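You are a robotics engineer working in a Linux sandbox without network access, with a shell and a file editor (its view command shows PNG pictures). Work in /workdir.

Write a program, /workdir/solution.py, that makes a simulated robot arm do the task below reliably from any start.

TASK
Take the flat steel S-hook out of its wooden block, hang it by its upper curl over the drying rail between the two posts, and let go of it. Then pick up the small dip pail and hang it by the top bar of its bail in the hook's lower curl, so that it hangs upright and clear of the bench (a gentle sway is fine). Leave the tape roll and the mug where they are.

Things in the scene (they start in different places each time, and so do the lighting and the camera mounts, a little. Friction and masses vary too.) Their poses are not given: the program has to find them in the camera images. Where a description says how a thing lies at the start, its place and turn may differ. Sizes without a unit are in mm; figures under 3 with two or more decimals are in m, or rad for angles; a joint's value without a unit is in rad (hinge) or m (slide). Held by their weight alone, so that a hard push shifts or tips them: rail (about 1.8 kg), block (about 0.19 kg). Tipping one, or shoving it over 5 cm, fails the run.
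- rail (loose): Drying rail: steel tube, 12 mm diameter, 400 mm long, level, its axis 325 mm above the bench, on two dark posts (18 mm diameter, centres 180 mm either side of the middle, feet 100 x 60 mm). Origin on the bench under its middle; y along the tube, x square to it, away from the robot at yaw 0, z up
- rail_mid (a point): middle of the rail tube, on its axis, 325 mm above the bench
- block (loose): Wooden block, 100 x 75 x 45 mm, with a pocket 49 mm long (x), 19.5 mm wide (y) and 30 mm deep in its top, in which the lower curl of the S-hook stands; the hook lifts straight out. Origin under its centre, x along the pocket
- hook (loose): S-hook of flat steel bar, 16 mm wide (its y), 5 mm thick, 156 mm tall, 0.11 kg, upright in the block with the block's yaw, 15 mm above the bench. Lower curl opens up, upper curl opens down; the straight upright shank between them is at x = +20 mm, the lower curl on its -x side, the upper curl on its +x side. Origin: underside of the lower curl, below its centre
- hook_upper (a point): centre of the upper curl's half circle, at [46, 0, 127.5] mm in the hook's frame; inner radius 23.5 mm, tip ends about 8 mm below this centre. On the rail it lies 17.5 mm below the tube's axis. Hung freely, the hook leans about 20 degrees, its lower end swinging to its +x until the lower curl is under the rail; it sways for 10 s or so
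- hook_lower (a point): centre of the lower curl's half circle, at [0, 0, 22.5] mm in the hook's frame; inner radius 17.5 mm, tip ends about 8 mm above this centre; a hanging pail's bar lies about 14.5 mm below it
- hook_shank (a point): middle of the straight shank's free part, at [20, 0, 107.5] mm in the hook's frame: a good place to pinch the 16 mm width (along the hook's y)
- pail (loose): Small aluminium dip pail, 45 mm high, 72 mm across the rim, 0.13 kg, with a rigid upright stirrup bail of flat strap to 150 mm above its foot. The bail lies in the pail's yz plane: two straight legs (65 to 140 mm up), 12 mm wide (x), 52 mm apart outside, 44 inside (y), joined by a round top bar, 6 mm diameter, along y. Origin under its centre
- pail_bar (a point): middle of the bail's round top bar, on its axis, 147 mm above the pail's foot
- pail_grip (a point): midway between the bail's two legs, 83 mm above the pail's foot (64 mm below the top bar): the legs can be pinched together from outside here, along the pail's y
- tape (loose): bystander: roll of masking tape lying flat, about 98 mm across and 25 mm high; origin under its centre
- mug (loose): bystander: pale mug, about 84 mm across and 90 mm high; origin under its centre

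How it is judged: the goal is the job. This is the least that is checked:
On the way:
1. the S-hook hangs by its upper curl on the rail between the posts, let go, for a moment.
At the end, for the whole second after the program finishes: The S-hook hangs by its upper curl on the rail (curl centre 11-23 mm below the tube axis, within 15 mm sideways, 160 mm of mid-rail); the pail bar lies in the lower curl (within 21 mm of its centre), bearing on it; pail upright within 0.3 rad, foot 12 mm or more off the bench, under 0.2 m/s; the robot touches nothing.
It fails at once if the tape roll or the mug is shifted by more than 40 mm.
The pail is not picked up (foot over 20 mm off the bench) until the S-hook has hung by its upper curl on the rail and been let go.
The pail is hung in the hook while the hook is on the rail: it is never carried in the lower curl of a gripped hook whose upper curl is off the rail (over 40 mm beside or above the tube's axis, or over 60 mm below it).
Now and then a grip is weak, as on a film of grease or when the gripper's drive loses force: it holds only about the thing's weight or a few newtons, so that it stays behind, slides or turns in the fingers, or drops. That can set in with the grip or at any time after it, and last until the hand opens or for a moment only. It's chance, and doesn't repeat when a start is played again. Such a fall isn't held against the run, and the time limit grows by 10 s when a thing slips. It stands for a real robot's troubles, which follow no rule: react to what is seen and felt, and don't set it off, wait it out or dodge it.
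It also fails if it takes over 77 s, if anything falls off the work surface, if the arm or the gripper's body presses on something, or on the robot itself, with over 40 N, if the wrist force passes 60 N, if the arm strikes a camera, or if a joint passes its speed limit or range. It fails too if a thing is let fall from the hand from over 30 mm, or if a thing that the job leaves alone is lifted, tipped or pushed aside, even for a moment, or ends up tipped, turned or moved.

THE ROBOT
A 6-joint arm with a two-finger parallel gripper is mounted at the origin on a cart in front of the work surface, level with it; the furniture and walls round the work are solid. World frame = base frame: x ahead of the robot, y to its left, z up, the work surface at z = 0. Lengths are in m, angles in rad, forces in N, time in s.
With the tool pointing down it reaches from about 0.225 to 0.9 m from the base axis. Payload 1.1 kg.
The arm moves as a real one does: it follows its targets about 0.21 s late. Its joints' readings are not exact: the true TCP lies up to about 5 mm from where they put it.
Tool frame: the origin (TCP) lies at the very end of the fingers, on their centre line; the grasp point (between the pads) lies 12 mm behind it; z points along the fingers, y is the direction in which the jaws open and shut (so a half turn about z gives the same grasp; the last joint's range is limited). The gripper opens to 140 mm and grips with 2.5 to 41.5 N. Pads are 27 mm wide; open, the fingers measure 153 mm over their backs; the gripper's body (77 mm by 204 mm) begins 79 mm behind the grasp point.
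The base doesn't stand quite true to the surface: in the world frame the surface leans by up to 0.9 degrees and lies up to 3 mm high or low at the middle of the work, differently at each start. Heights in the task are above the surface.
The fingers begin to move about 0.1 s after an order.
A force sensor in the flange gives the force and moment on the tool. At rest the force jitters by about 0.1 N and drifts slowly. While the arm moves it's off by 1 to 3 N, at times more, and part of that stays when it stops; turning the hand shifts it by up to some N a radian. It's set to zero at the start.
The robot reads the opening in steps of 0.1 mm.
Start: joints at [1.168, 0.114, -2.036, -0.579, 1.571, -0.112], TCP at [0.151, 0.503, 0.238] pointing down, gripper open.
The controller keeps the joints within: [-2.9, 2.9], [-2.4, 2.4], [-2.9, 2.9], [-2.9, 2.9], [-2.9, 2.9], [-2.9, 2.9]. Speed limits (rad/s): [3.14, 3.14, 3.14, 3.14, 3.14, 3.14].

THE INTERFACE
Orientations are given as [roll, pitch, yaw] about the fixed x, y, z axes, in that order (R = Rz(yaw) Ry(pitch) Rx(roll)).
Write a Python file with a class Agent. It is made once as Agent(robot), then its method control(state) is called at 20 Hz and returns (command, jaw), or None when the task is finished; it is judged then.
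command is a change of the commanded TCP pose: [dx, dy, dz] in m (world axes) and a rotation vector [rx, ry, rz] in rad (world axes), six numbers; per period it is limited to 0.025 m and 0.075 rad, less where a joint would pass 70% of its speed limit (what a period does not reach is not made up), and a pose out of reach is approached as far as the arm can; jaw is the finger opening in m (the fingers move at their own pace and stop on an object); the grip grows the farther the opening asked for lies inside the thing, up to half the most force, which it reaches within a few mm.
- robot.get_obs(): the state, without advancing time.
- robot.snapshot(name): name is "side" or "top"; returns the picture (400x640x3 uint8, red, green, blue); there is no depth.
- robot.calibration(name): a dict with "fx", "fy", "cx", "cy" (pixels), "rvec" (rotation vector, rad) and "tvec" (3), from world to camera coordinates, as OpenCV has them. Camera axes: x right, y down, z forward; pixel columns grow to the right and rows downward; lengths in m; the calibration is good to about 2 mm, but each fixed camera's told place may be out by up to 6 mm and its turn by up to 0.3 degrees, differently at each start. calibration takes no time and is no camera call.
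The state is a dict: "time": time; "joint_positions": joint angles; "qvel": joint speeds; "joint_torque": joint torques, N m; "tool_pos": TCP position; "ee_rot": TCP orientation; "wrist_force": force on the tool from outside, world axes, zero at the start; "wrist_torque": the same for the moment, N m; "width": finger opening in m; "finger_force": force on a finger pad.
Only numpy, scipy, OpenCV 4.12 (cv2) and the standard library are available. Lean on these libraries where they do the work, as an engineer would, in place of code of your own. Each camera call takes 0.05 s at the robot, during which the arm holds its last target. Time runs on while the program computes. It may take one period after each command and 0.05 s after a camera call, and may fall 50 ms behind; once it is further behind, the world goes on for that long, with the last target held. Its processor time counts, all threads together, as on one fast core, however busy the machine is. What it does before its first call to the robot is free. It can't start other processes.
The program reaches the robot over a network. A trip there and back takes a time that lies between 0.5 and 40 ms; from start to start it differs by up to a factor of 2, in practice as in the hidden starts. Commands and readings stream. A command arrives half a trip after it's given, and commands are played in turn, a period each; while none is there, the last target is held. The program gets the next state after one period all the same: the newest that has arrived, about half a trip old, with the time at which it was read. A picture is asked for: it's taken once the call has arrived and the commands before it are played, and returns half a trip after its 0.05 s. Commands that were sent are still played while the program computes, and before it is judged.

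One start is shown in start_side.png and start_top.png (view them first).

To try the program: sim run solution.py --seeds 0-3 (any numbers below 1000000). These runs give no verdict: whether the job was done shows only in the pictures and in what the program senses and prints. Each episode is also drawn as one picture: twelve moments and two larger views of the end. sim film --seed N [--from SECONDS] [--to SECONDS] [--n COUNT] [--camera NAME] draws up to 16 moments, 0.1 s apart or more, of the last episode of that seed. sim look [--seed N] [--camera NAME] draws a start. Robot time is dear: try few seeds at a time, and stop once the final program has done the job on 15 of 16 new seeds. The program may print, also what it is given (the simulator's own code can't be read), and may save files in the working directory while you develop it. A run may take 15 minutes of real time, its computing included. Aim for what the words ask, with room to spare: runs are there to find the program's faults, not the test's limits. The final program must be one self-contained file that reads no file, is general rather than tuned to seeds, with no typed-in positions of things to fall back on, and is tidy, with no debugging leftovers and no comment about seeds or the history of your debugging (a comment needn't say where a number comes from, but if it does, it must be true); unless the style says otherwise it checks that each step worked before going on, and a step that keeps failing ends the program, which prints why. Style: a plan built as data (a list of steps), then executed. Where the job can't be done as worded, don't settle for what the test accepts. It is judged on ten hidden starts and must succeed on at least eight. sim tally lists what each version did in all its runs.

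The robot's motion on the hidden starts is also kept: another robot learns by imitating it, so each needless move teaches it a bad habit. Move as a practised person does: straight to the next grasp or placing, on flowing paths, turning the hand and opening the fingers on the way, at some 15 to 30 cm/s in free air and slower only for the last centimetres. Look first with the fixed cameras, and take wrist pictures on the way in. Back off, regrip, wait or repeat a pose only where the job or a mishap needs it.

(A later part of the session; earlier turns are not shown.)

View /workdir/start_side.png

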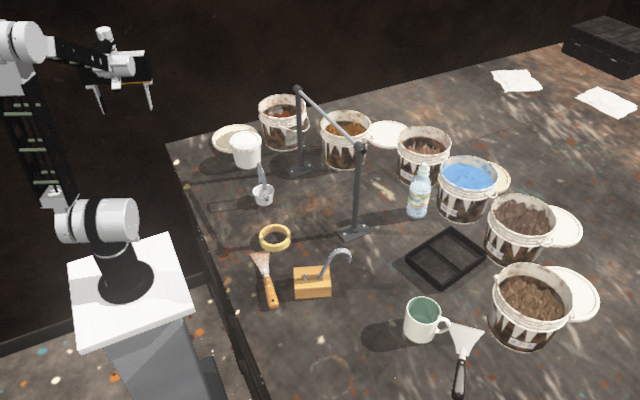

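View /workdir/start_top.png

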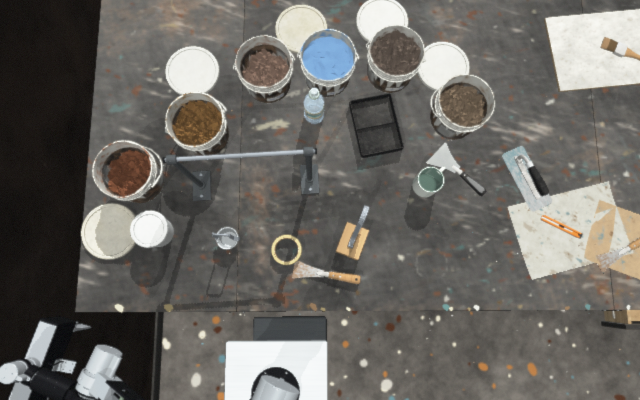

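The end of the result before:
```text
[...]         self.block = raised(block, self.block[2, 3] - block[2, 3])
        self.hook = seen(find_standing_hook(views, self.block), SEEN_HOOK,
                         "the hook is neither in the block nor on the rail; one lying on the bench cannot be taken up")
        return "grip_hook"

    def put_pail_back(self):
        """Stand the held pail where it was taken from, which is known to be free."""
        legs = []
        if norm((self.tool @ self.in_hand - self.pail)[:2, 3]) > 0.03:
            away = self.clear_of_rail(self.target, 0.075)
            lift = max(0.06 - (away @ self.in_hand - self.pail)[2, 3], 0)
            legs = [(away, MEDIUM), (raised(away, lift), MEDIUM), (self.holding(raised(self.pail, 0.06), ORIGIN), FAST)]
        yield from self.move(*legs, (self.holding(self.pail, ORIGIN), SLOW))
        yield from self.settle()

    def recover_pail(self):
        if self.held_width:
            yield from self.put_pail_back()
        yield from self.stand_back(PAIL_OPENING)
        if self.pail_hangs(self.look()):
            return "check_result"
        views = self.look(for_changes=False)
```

```bash
cd /workdir && sed -n 900,910p solution.py; sed -i 's/^TRIES = 4$/TRIES = 5/' solution.py; awk 'length>130{print FILENAME": "FNR": "length}' solution.py; python3 - <<'E'
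import ast,re,collections
s=open('solution.py').read()
t=ast.parse(s)
names=set()
for n in ast.walk(t):
    if isinstance(n,(ast.FunctionDef,ast.ClassDef)): names.add(n.name)
    if isinstance(n,ast.Name) and isinstance(n.ctx,ast.Store): names.add(n.id)
    if isinstance(n,ast.Attribute) and isinstance(n.ctx,ast.Store): names.add(n.attr)
print([n for n in names if len(re.findall(r'\b'+n+r'\b',s))<2])
E
md5sum solution.py; sim run solution.py --seeds 300-307
```

```text
        views = self.look(for_changes=False)
        lost = "the pail is neither upright on the bench nor in the hook; one on its side cannot be taken up"
        above, _ = seen(find_pail(*views), SEEN_PAIL, lost)
        guess = raised(above, self.pail[2, 3] - above[2, 3])
        self.pail = seen(fit(PAIL, views, guess, on_bench(0.003, 0.1, 0.002)), SEEN_PAIL, lost)
        return "grip_pail"
['control']
6df17b28648a2b7dbbbadf867c596fe4  solution.py
seed 300: ran (20.68 s, 0.49 s of it while the program computed)
  peaks (forces smoothed over 0.04 s; joint_speed as a share of its limit): {'wrist_N': 1.93, 'joint_speed': 0.43}
  printed:
    Done at 19.4 s: the pail hangs in the hook on the rail.
seed 301: ran (20.57 s, 0.47 s of it while the program computed)
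  peaks (forces smoothed over 0.04 s; joint_speed as a share of its limit): {'wrist_N': 2.08, 'joint_speed': 0.33}
  printed:
    Done at 19.3 s: the pail hangs in the hook on the rail.
seed 302: ran (27.22 s, 0.47 s of it while the program computed)
  peaks (forces smoothed over 0.04 s; joint_speed as a share of its limit): {'wrist_N': 2.1, 'joint_speed': 0.33}
  printed:
    6.5 s, carry_hook: it slipped out of the fingers
    Done at 25.9 s: the pail hangs in the hook on the rail.
seed 303: ran (20.81 s, 0.47 s of it while the program computed)
  peaks (forces smoothed over 0.04 s; joint_speed as a share of its limit): {'wrist_N': 1.74, 'joint_speed': 0.38}
  printed:
    Done at 19.5 s: the pail hangs in the hook on the rail.
seed 304: ran (21.73 s, 0.46 s of it while the program computed)
  peaks (forces smoothed over 0.04 s; joint_speed as a share of its limit): {'wrist_N': 2.21, 'joint_speed': 0.3}
  printed:
    Done at 20.4 s: the pail hangs in the hook on the rail.
seed 305: ran (20.83 s, 0.47 s of it while the program computed)
  peaks (forces smoothed over 0.04 s; joint_speed as a share of its limit): {'wrist_N': 2.24, 'joint_speed': 0.34}
  printed:
    Done at 19.5 s: the pail hangs in the hook on the rail.
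seed 306: ran (20.45 s, 0.45 s of it while the program computed)
  peaks (forces smoothed over 0.04 s; joint_speed as a share of its limit): {'wrist_N': 1.89, 'joint_speed': 0.39}
  printed:
    Done at 19.1 s: the pail hangs in the hook on the rail.
seed 307: ran (20.87 s, 0.47 s of it while the program computed)
  peaks (forces smoothed over 0.04 s; joint_speed as a share of its limit): {'wrist_N': 1.93, 'joint_speed': 0.36}
  printed:
    Done at 19.6 s: the pail hangs in the hook on the rail.
seed 300 drawn, picture: /workdir/pics/film_108_300.png
seed 301 drawn, picture: /workdir/pics/film_108_301.png
seed 302 drawn, picture: /workdir/pics/film_108_302.png
seed 303 drawn, picture: /workdir/pics/film_108_303.png
seed 304 drawn, picture: /workdir/pics/film_108_304.png
seed 305 drawn, picture: /workdir/pics/film_108_305.png
seed 306 drawn, picture: /workdir/pics/film_108_306.png
seed 307 drawn, picture: /workdir/pics/film_108_307.png
8 run
```

View /workdir/pics/film_108_302.png

```bash
cd /workdir && python3 - <<'E'
import cv2,numpy as np
r=[]
for s in range(300,308):
    i=cv2.imread(f'pics/film_108_{s}.png')
    t=np.hstack([i[800:1000,200:420], i[820:1020,830:1050]]).copy()
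    cv2.putText(t,str(s),(5,18),0,0.6,(0,0,255),2); r.append(t)
m=np.vstack([np.hstack(r[k:k+2]) for k in range(0,8,2)])
cv2.imwrite('m1.png',cv2.resize(m,None,fx=1.5,fy=1.5,interpolation=cv2.INTER_CUBIC))
E
```

View /workdir/m1.png

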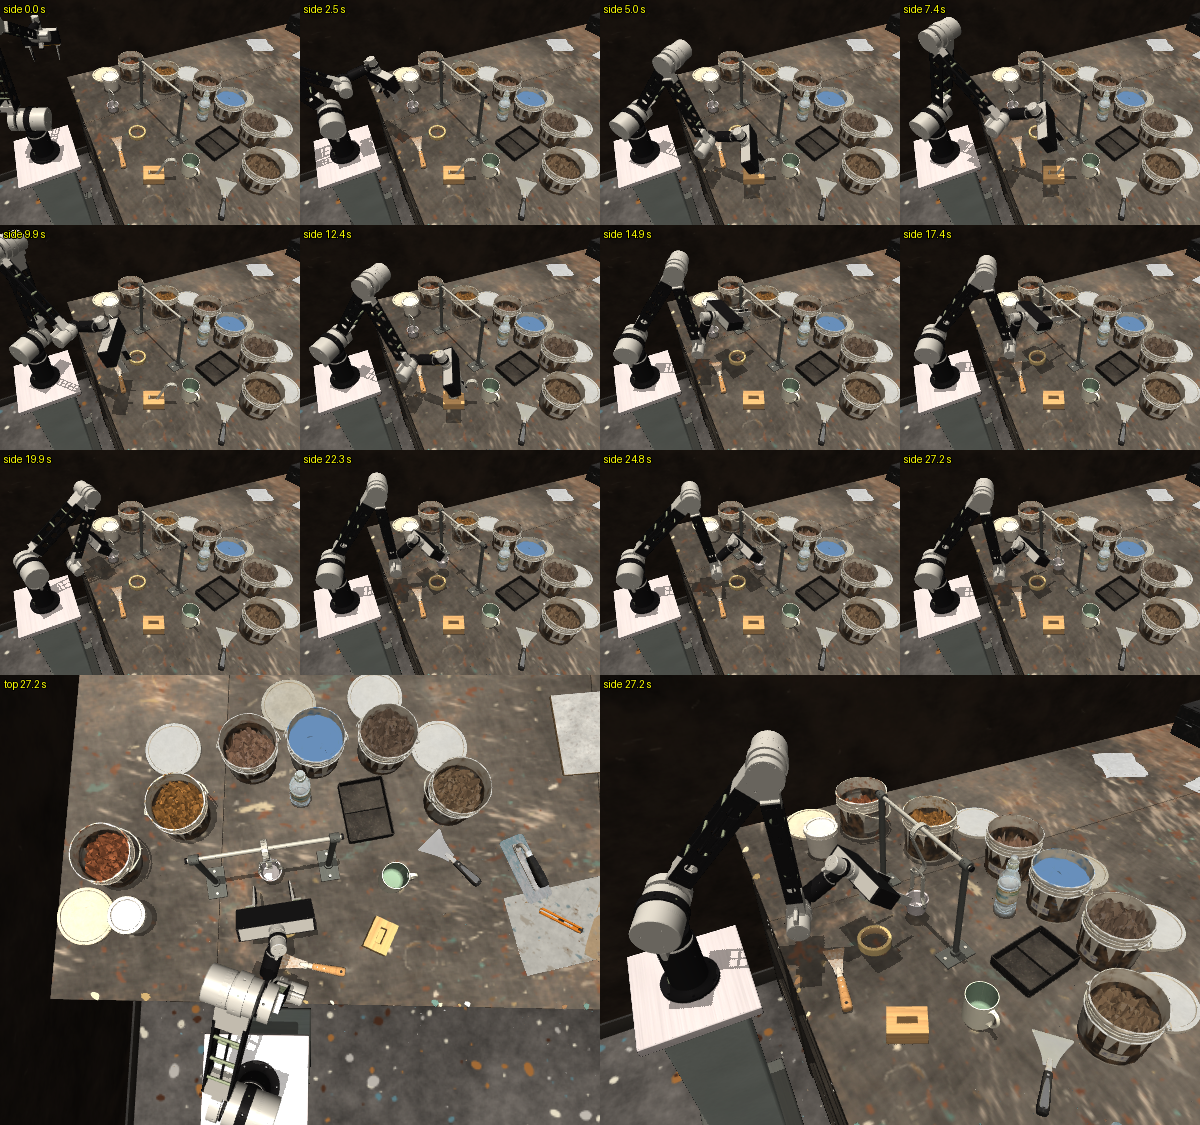

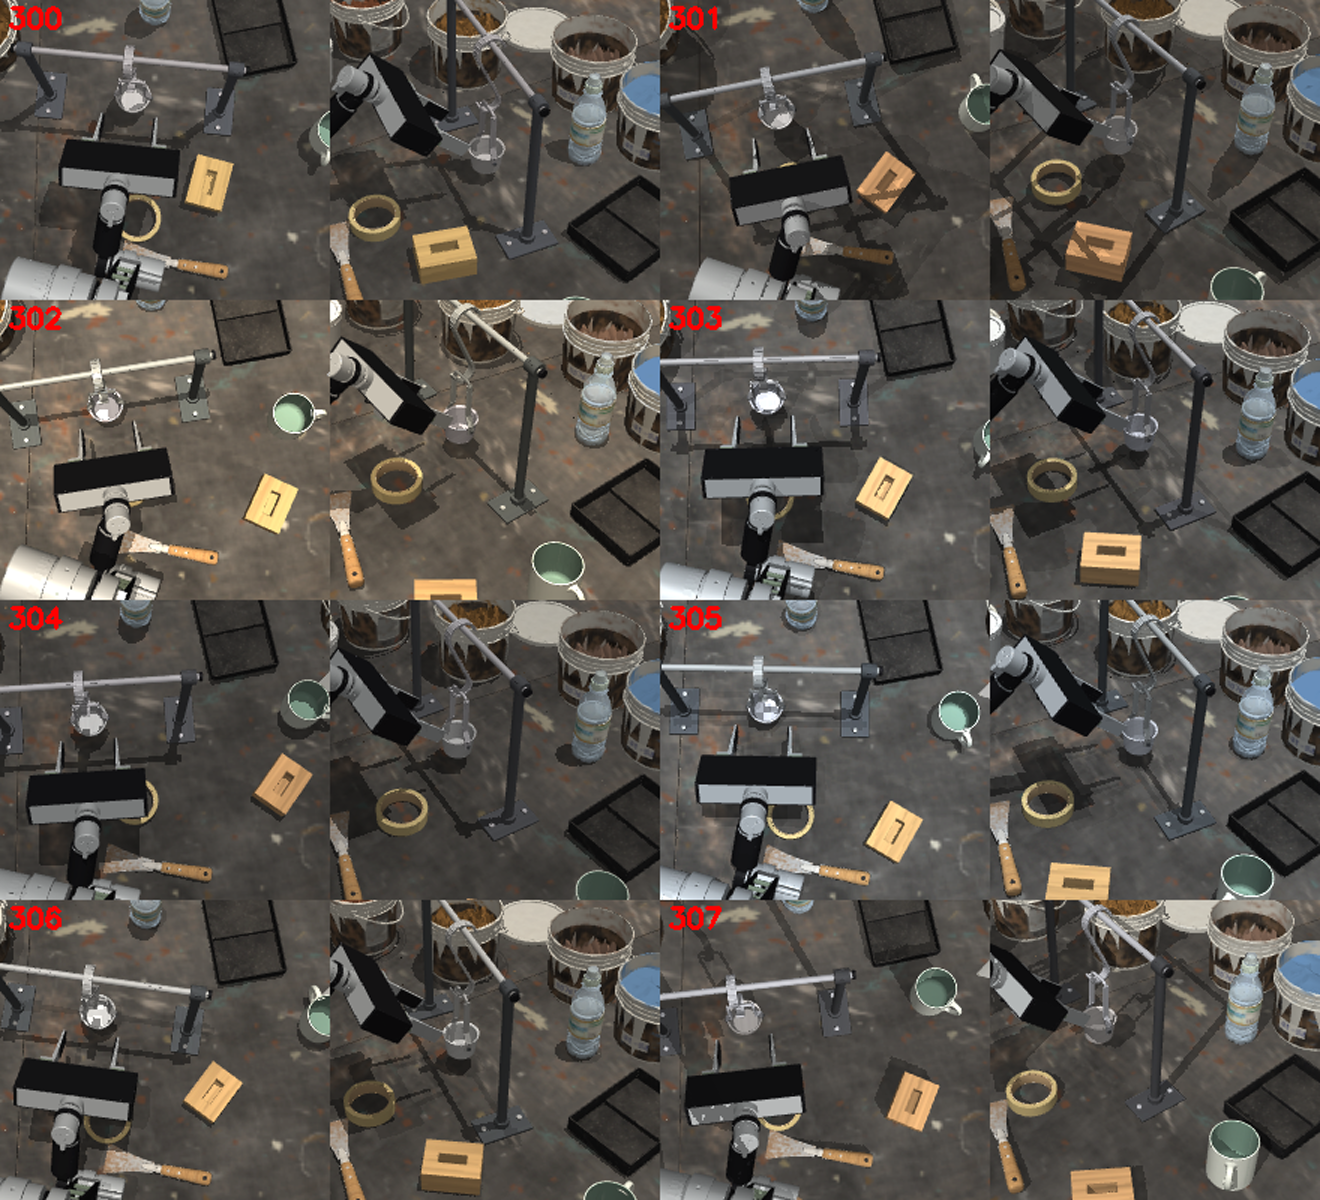

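```bash
cd /workdir && sim run solution.py --seeds 308-315 && python3 - <<'E'
import cv2,numpy as np,glob
r=[]
for s in range(308,316):
    i=cv2.imread(sorted(glob.glob(f'pics/film_*_{s}.png'))[-1])
    t=np.hstack([i[800:1000,200:420], i[790:990,830:1050]]).copy()
    cv2.putText(t,str(s),(5,18),0,0.6,(0,0,255),2); r.append(t)
m=np.vstack([np.hstack(r[k:k+2]) for k in range(0,8,2)])
cv2.imwrite('m2.png',cv2.resize(m,None,fx=1.5,fy=1.5,interpolation=cv2.INTER_CUBIC))
E
sim tally | tail -30; md5sum solution.py
```

View /workdir/m2.png

```text
seed 308: ran (21.14 s, 0.48 s of it while the program computed)
  peaks (forces smoothed over 0.04 s; joint_speed as a share of its limit): {'wrist_N': 2.04, 'joint_speed': 0.32}
  printed:
    Done at 19.8 s: the pail hangs in the hook on the rail.
seed 309: ran (20.89 s, 0.47 s of it while the program computed)
  peaks (forces smoothed over 0.04 s; joint_speed as a share of its limit): {'wrist_N': 2.23, 'joint_speed': 0.34}
  printed:
    Done at 19.6 s: the pail hangs in the hook on the rail.
seed 310: ran (19.91 s, 0.47 s of it while the program computed)
  peaks (forces smoothed over 0.04 s; joint_speed as a share of its limit): {'wrist_N': 2.1, 'joint_speed': 0.31}
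  printed:
    Done at 18.6 s: the pail hangs in the hook on the rail.
seed 311: ran (20.24 s, 0.48 s of it while the program computed)
  peaks (forces smoothed over 0.04 s; joint_speed as a share of its limit): {'wrist_N': 2.2, 'joint_speed': 0.31}
  printed:
    Done at 18.9 s: the pail hangs in the hook on the rail.
seed 312: ran (20.04 s, 0.47 s of it while the program computed)
  peaks (forces smoothed over 0.04 s; joint_speed as a share of its limit): {'wrist_N': 2.11, 'joint_speed': 0.43}
  printed:
    Done at 18.7 s: the pail hangs in the hook on the rail.
seed 313: ran (20.87 s, 0.48 s of it while the program computed)
  peaks (forces smoothed over 0.04 s; joint_speed as a share of its limit): {'wrist_N': 3.54, 'joint_speed': 0.32}
  printed:
    Done at 19.6 s: the pail hangs in the hook on the rail.
seed 314: ran (20.42 s, 0.47 s of it while the program computed)
  peaks (forces smoothed over 0.04 s; joint_speed as a share of its limit): {'wrist_N': 1.96, 'joint_speed': 0.33}
  printed:
    Done at 19.1 s: the pail hangs in the hook on the rail.
seed 315: ran (20.98 s, 0.47 s of it while the program computed)
  peaks (forces smoothed over 0.04 s; joint_speed as a share of its limit): {'wrist_N': 2.91, 'joint_speed': 0.38}
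  printed:
    Done at 19.7 s: the pail hangs in the hook on the rail.
seed 308 drawn, picture: /workdir/pics/film_116_308.png
seed 309 drawn, picture: /workdir/pics/film_116_309.png
seed 310 drawn, picture: /workdir/pics/film_116_310.png
seed 311 drawn, picture: /workdir/pics/film_116_311.png
seed 312 drawn, picture: /workdir/pics/film_116_312.png
seed 313 drawn, picture: /workdir/pics/film_116_313.png
seed 314 drawn, picture: /workdir/pics/film_116_314.png
seed 315 drawn, picture: /workdir/pics/film_116_315.png
8 run
versions 1-13: 62 runs
version 14, tA.py: 1 runs, on seeds 22; peak wrist force 2 N, highest fall 0 mm, largest shift of a thing to be left alone 0 mm
version 15, tB.py: 1 runs, on seeds 22; peak wrist force 3 N, highest fall 1 mm, largest shift of a thing to be left alone 0 mm
version 16, tA.py: 2 runs, on seeds 22,25; peak wrist force 2 N, highest fall 1 mm, largest shift of a thing to be left alone 6 mm
version 17, solution.py: 16 runs, on seeds 200-215; peak wrist force 7 N, highest fall 3 mm, largest shift of a thing to be left alone 12 mm
version 18, dev.py: 3 runs, on seeds 25,203,214; peak wrist force 6 N, highest fall 2 mm, largest shift of a thing to be left alone 10 mm
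version 19, tA.py: 6 runs, on seeds 7,11,20,22,25,203; peak wrist force 3 N, highest fall 0 mm, largest shift of a thing to be left alone 10 mm
version 20, dev.py: 4 runs, on seeds 25,203,214-215; peak wrist force 6 N, highest fall 2 mm, largest shift of a thing to be left alone 1 mm
version 21, dev.py: 1 runs, on seeds 214; peak wrist force 2 N, highest fall 0 mm, largest shift of a thing to be left alone 0 mm
version 22, tA.py: 2 runs, on seeds 23; peak wrist force 2 N, highest fall 1 mm, largest shift of a thing to be left alone 3 mm
version 23, tB.py: 1 runs, on seeds 23; peak wrist force 4 N, highest fall 1 mm, largest shift of a thing to be left alone 0 mm
version 24, tC.py: 1 runs, on seeds 23; peak wrist force 4 N, highest fall 1 mm, largest shift of a thing to be left alone 0 mm
version 25, solution.py as it stands: 16 runs, on seeds 300-315; peak wrist force 4 N, highest fall 1 mm, largest shift of a thing to be left alone 1 mm
6df17b28648a2b7dbbbadf867c596fe4  solution.py
```

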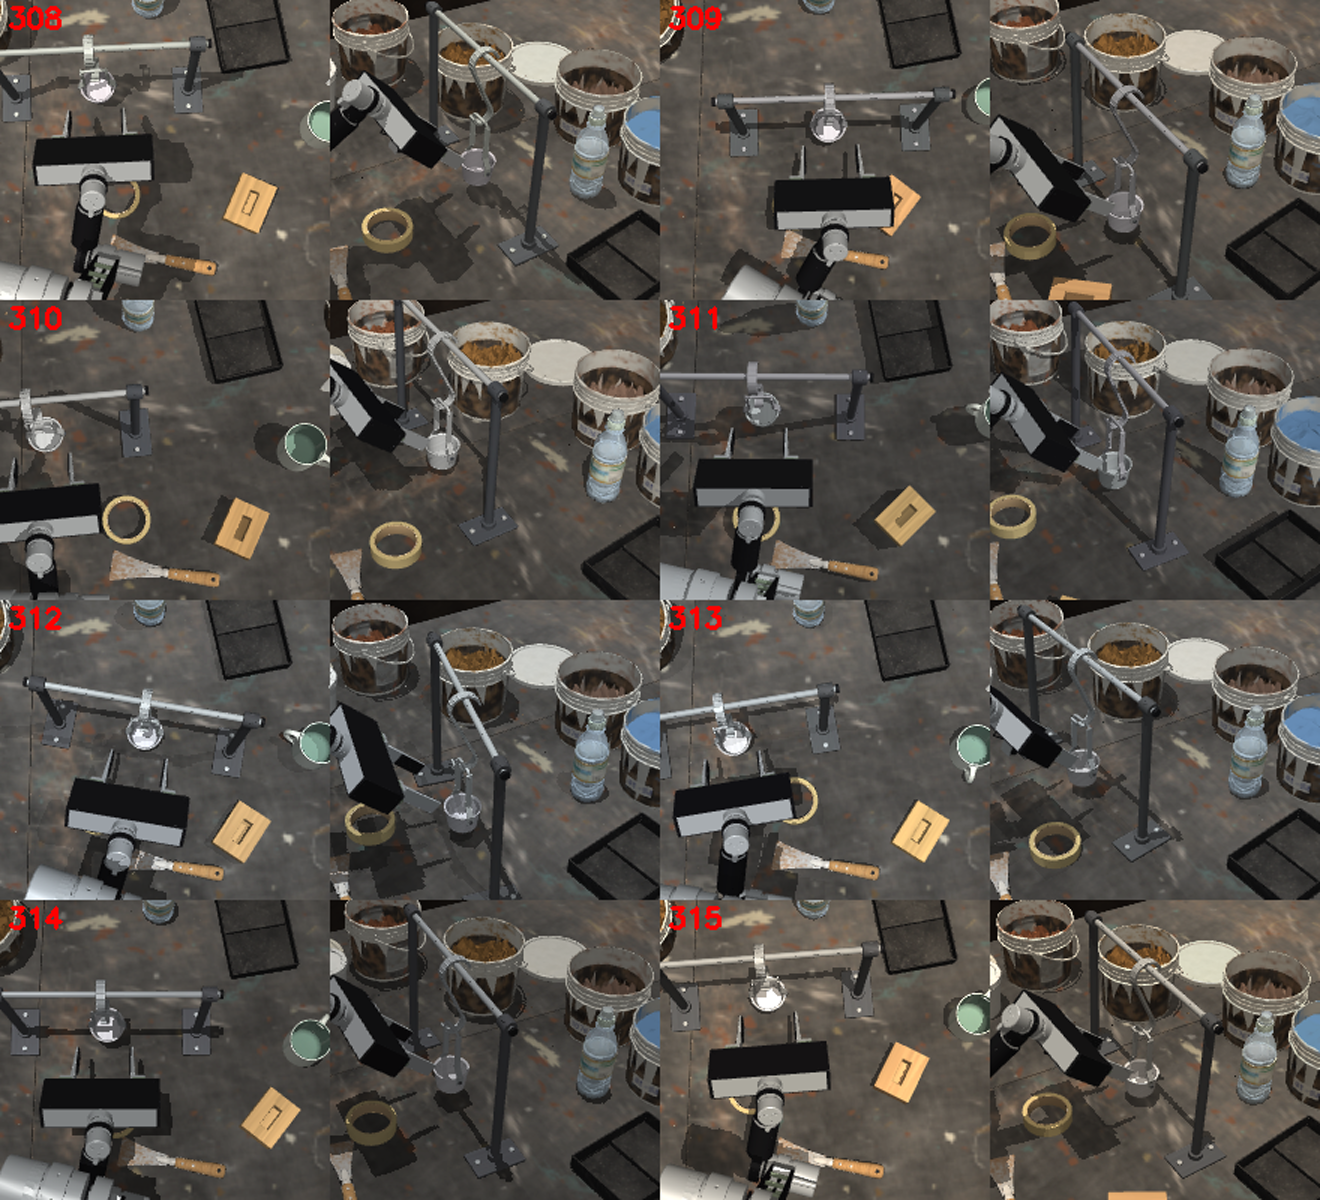

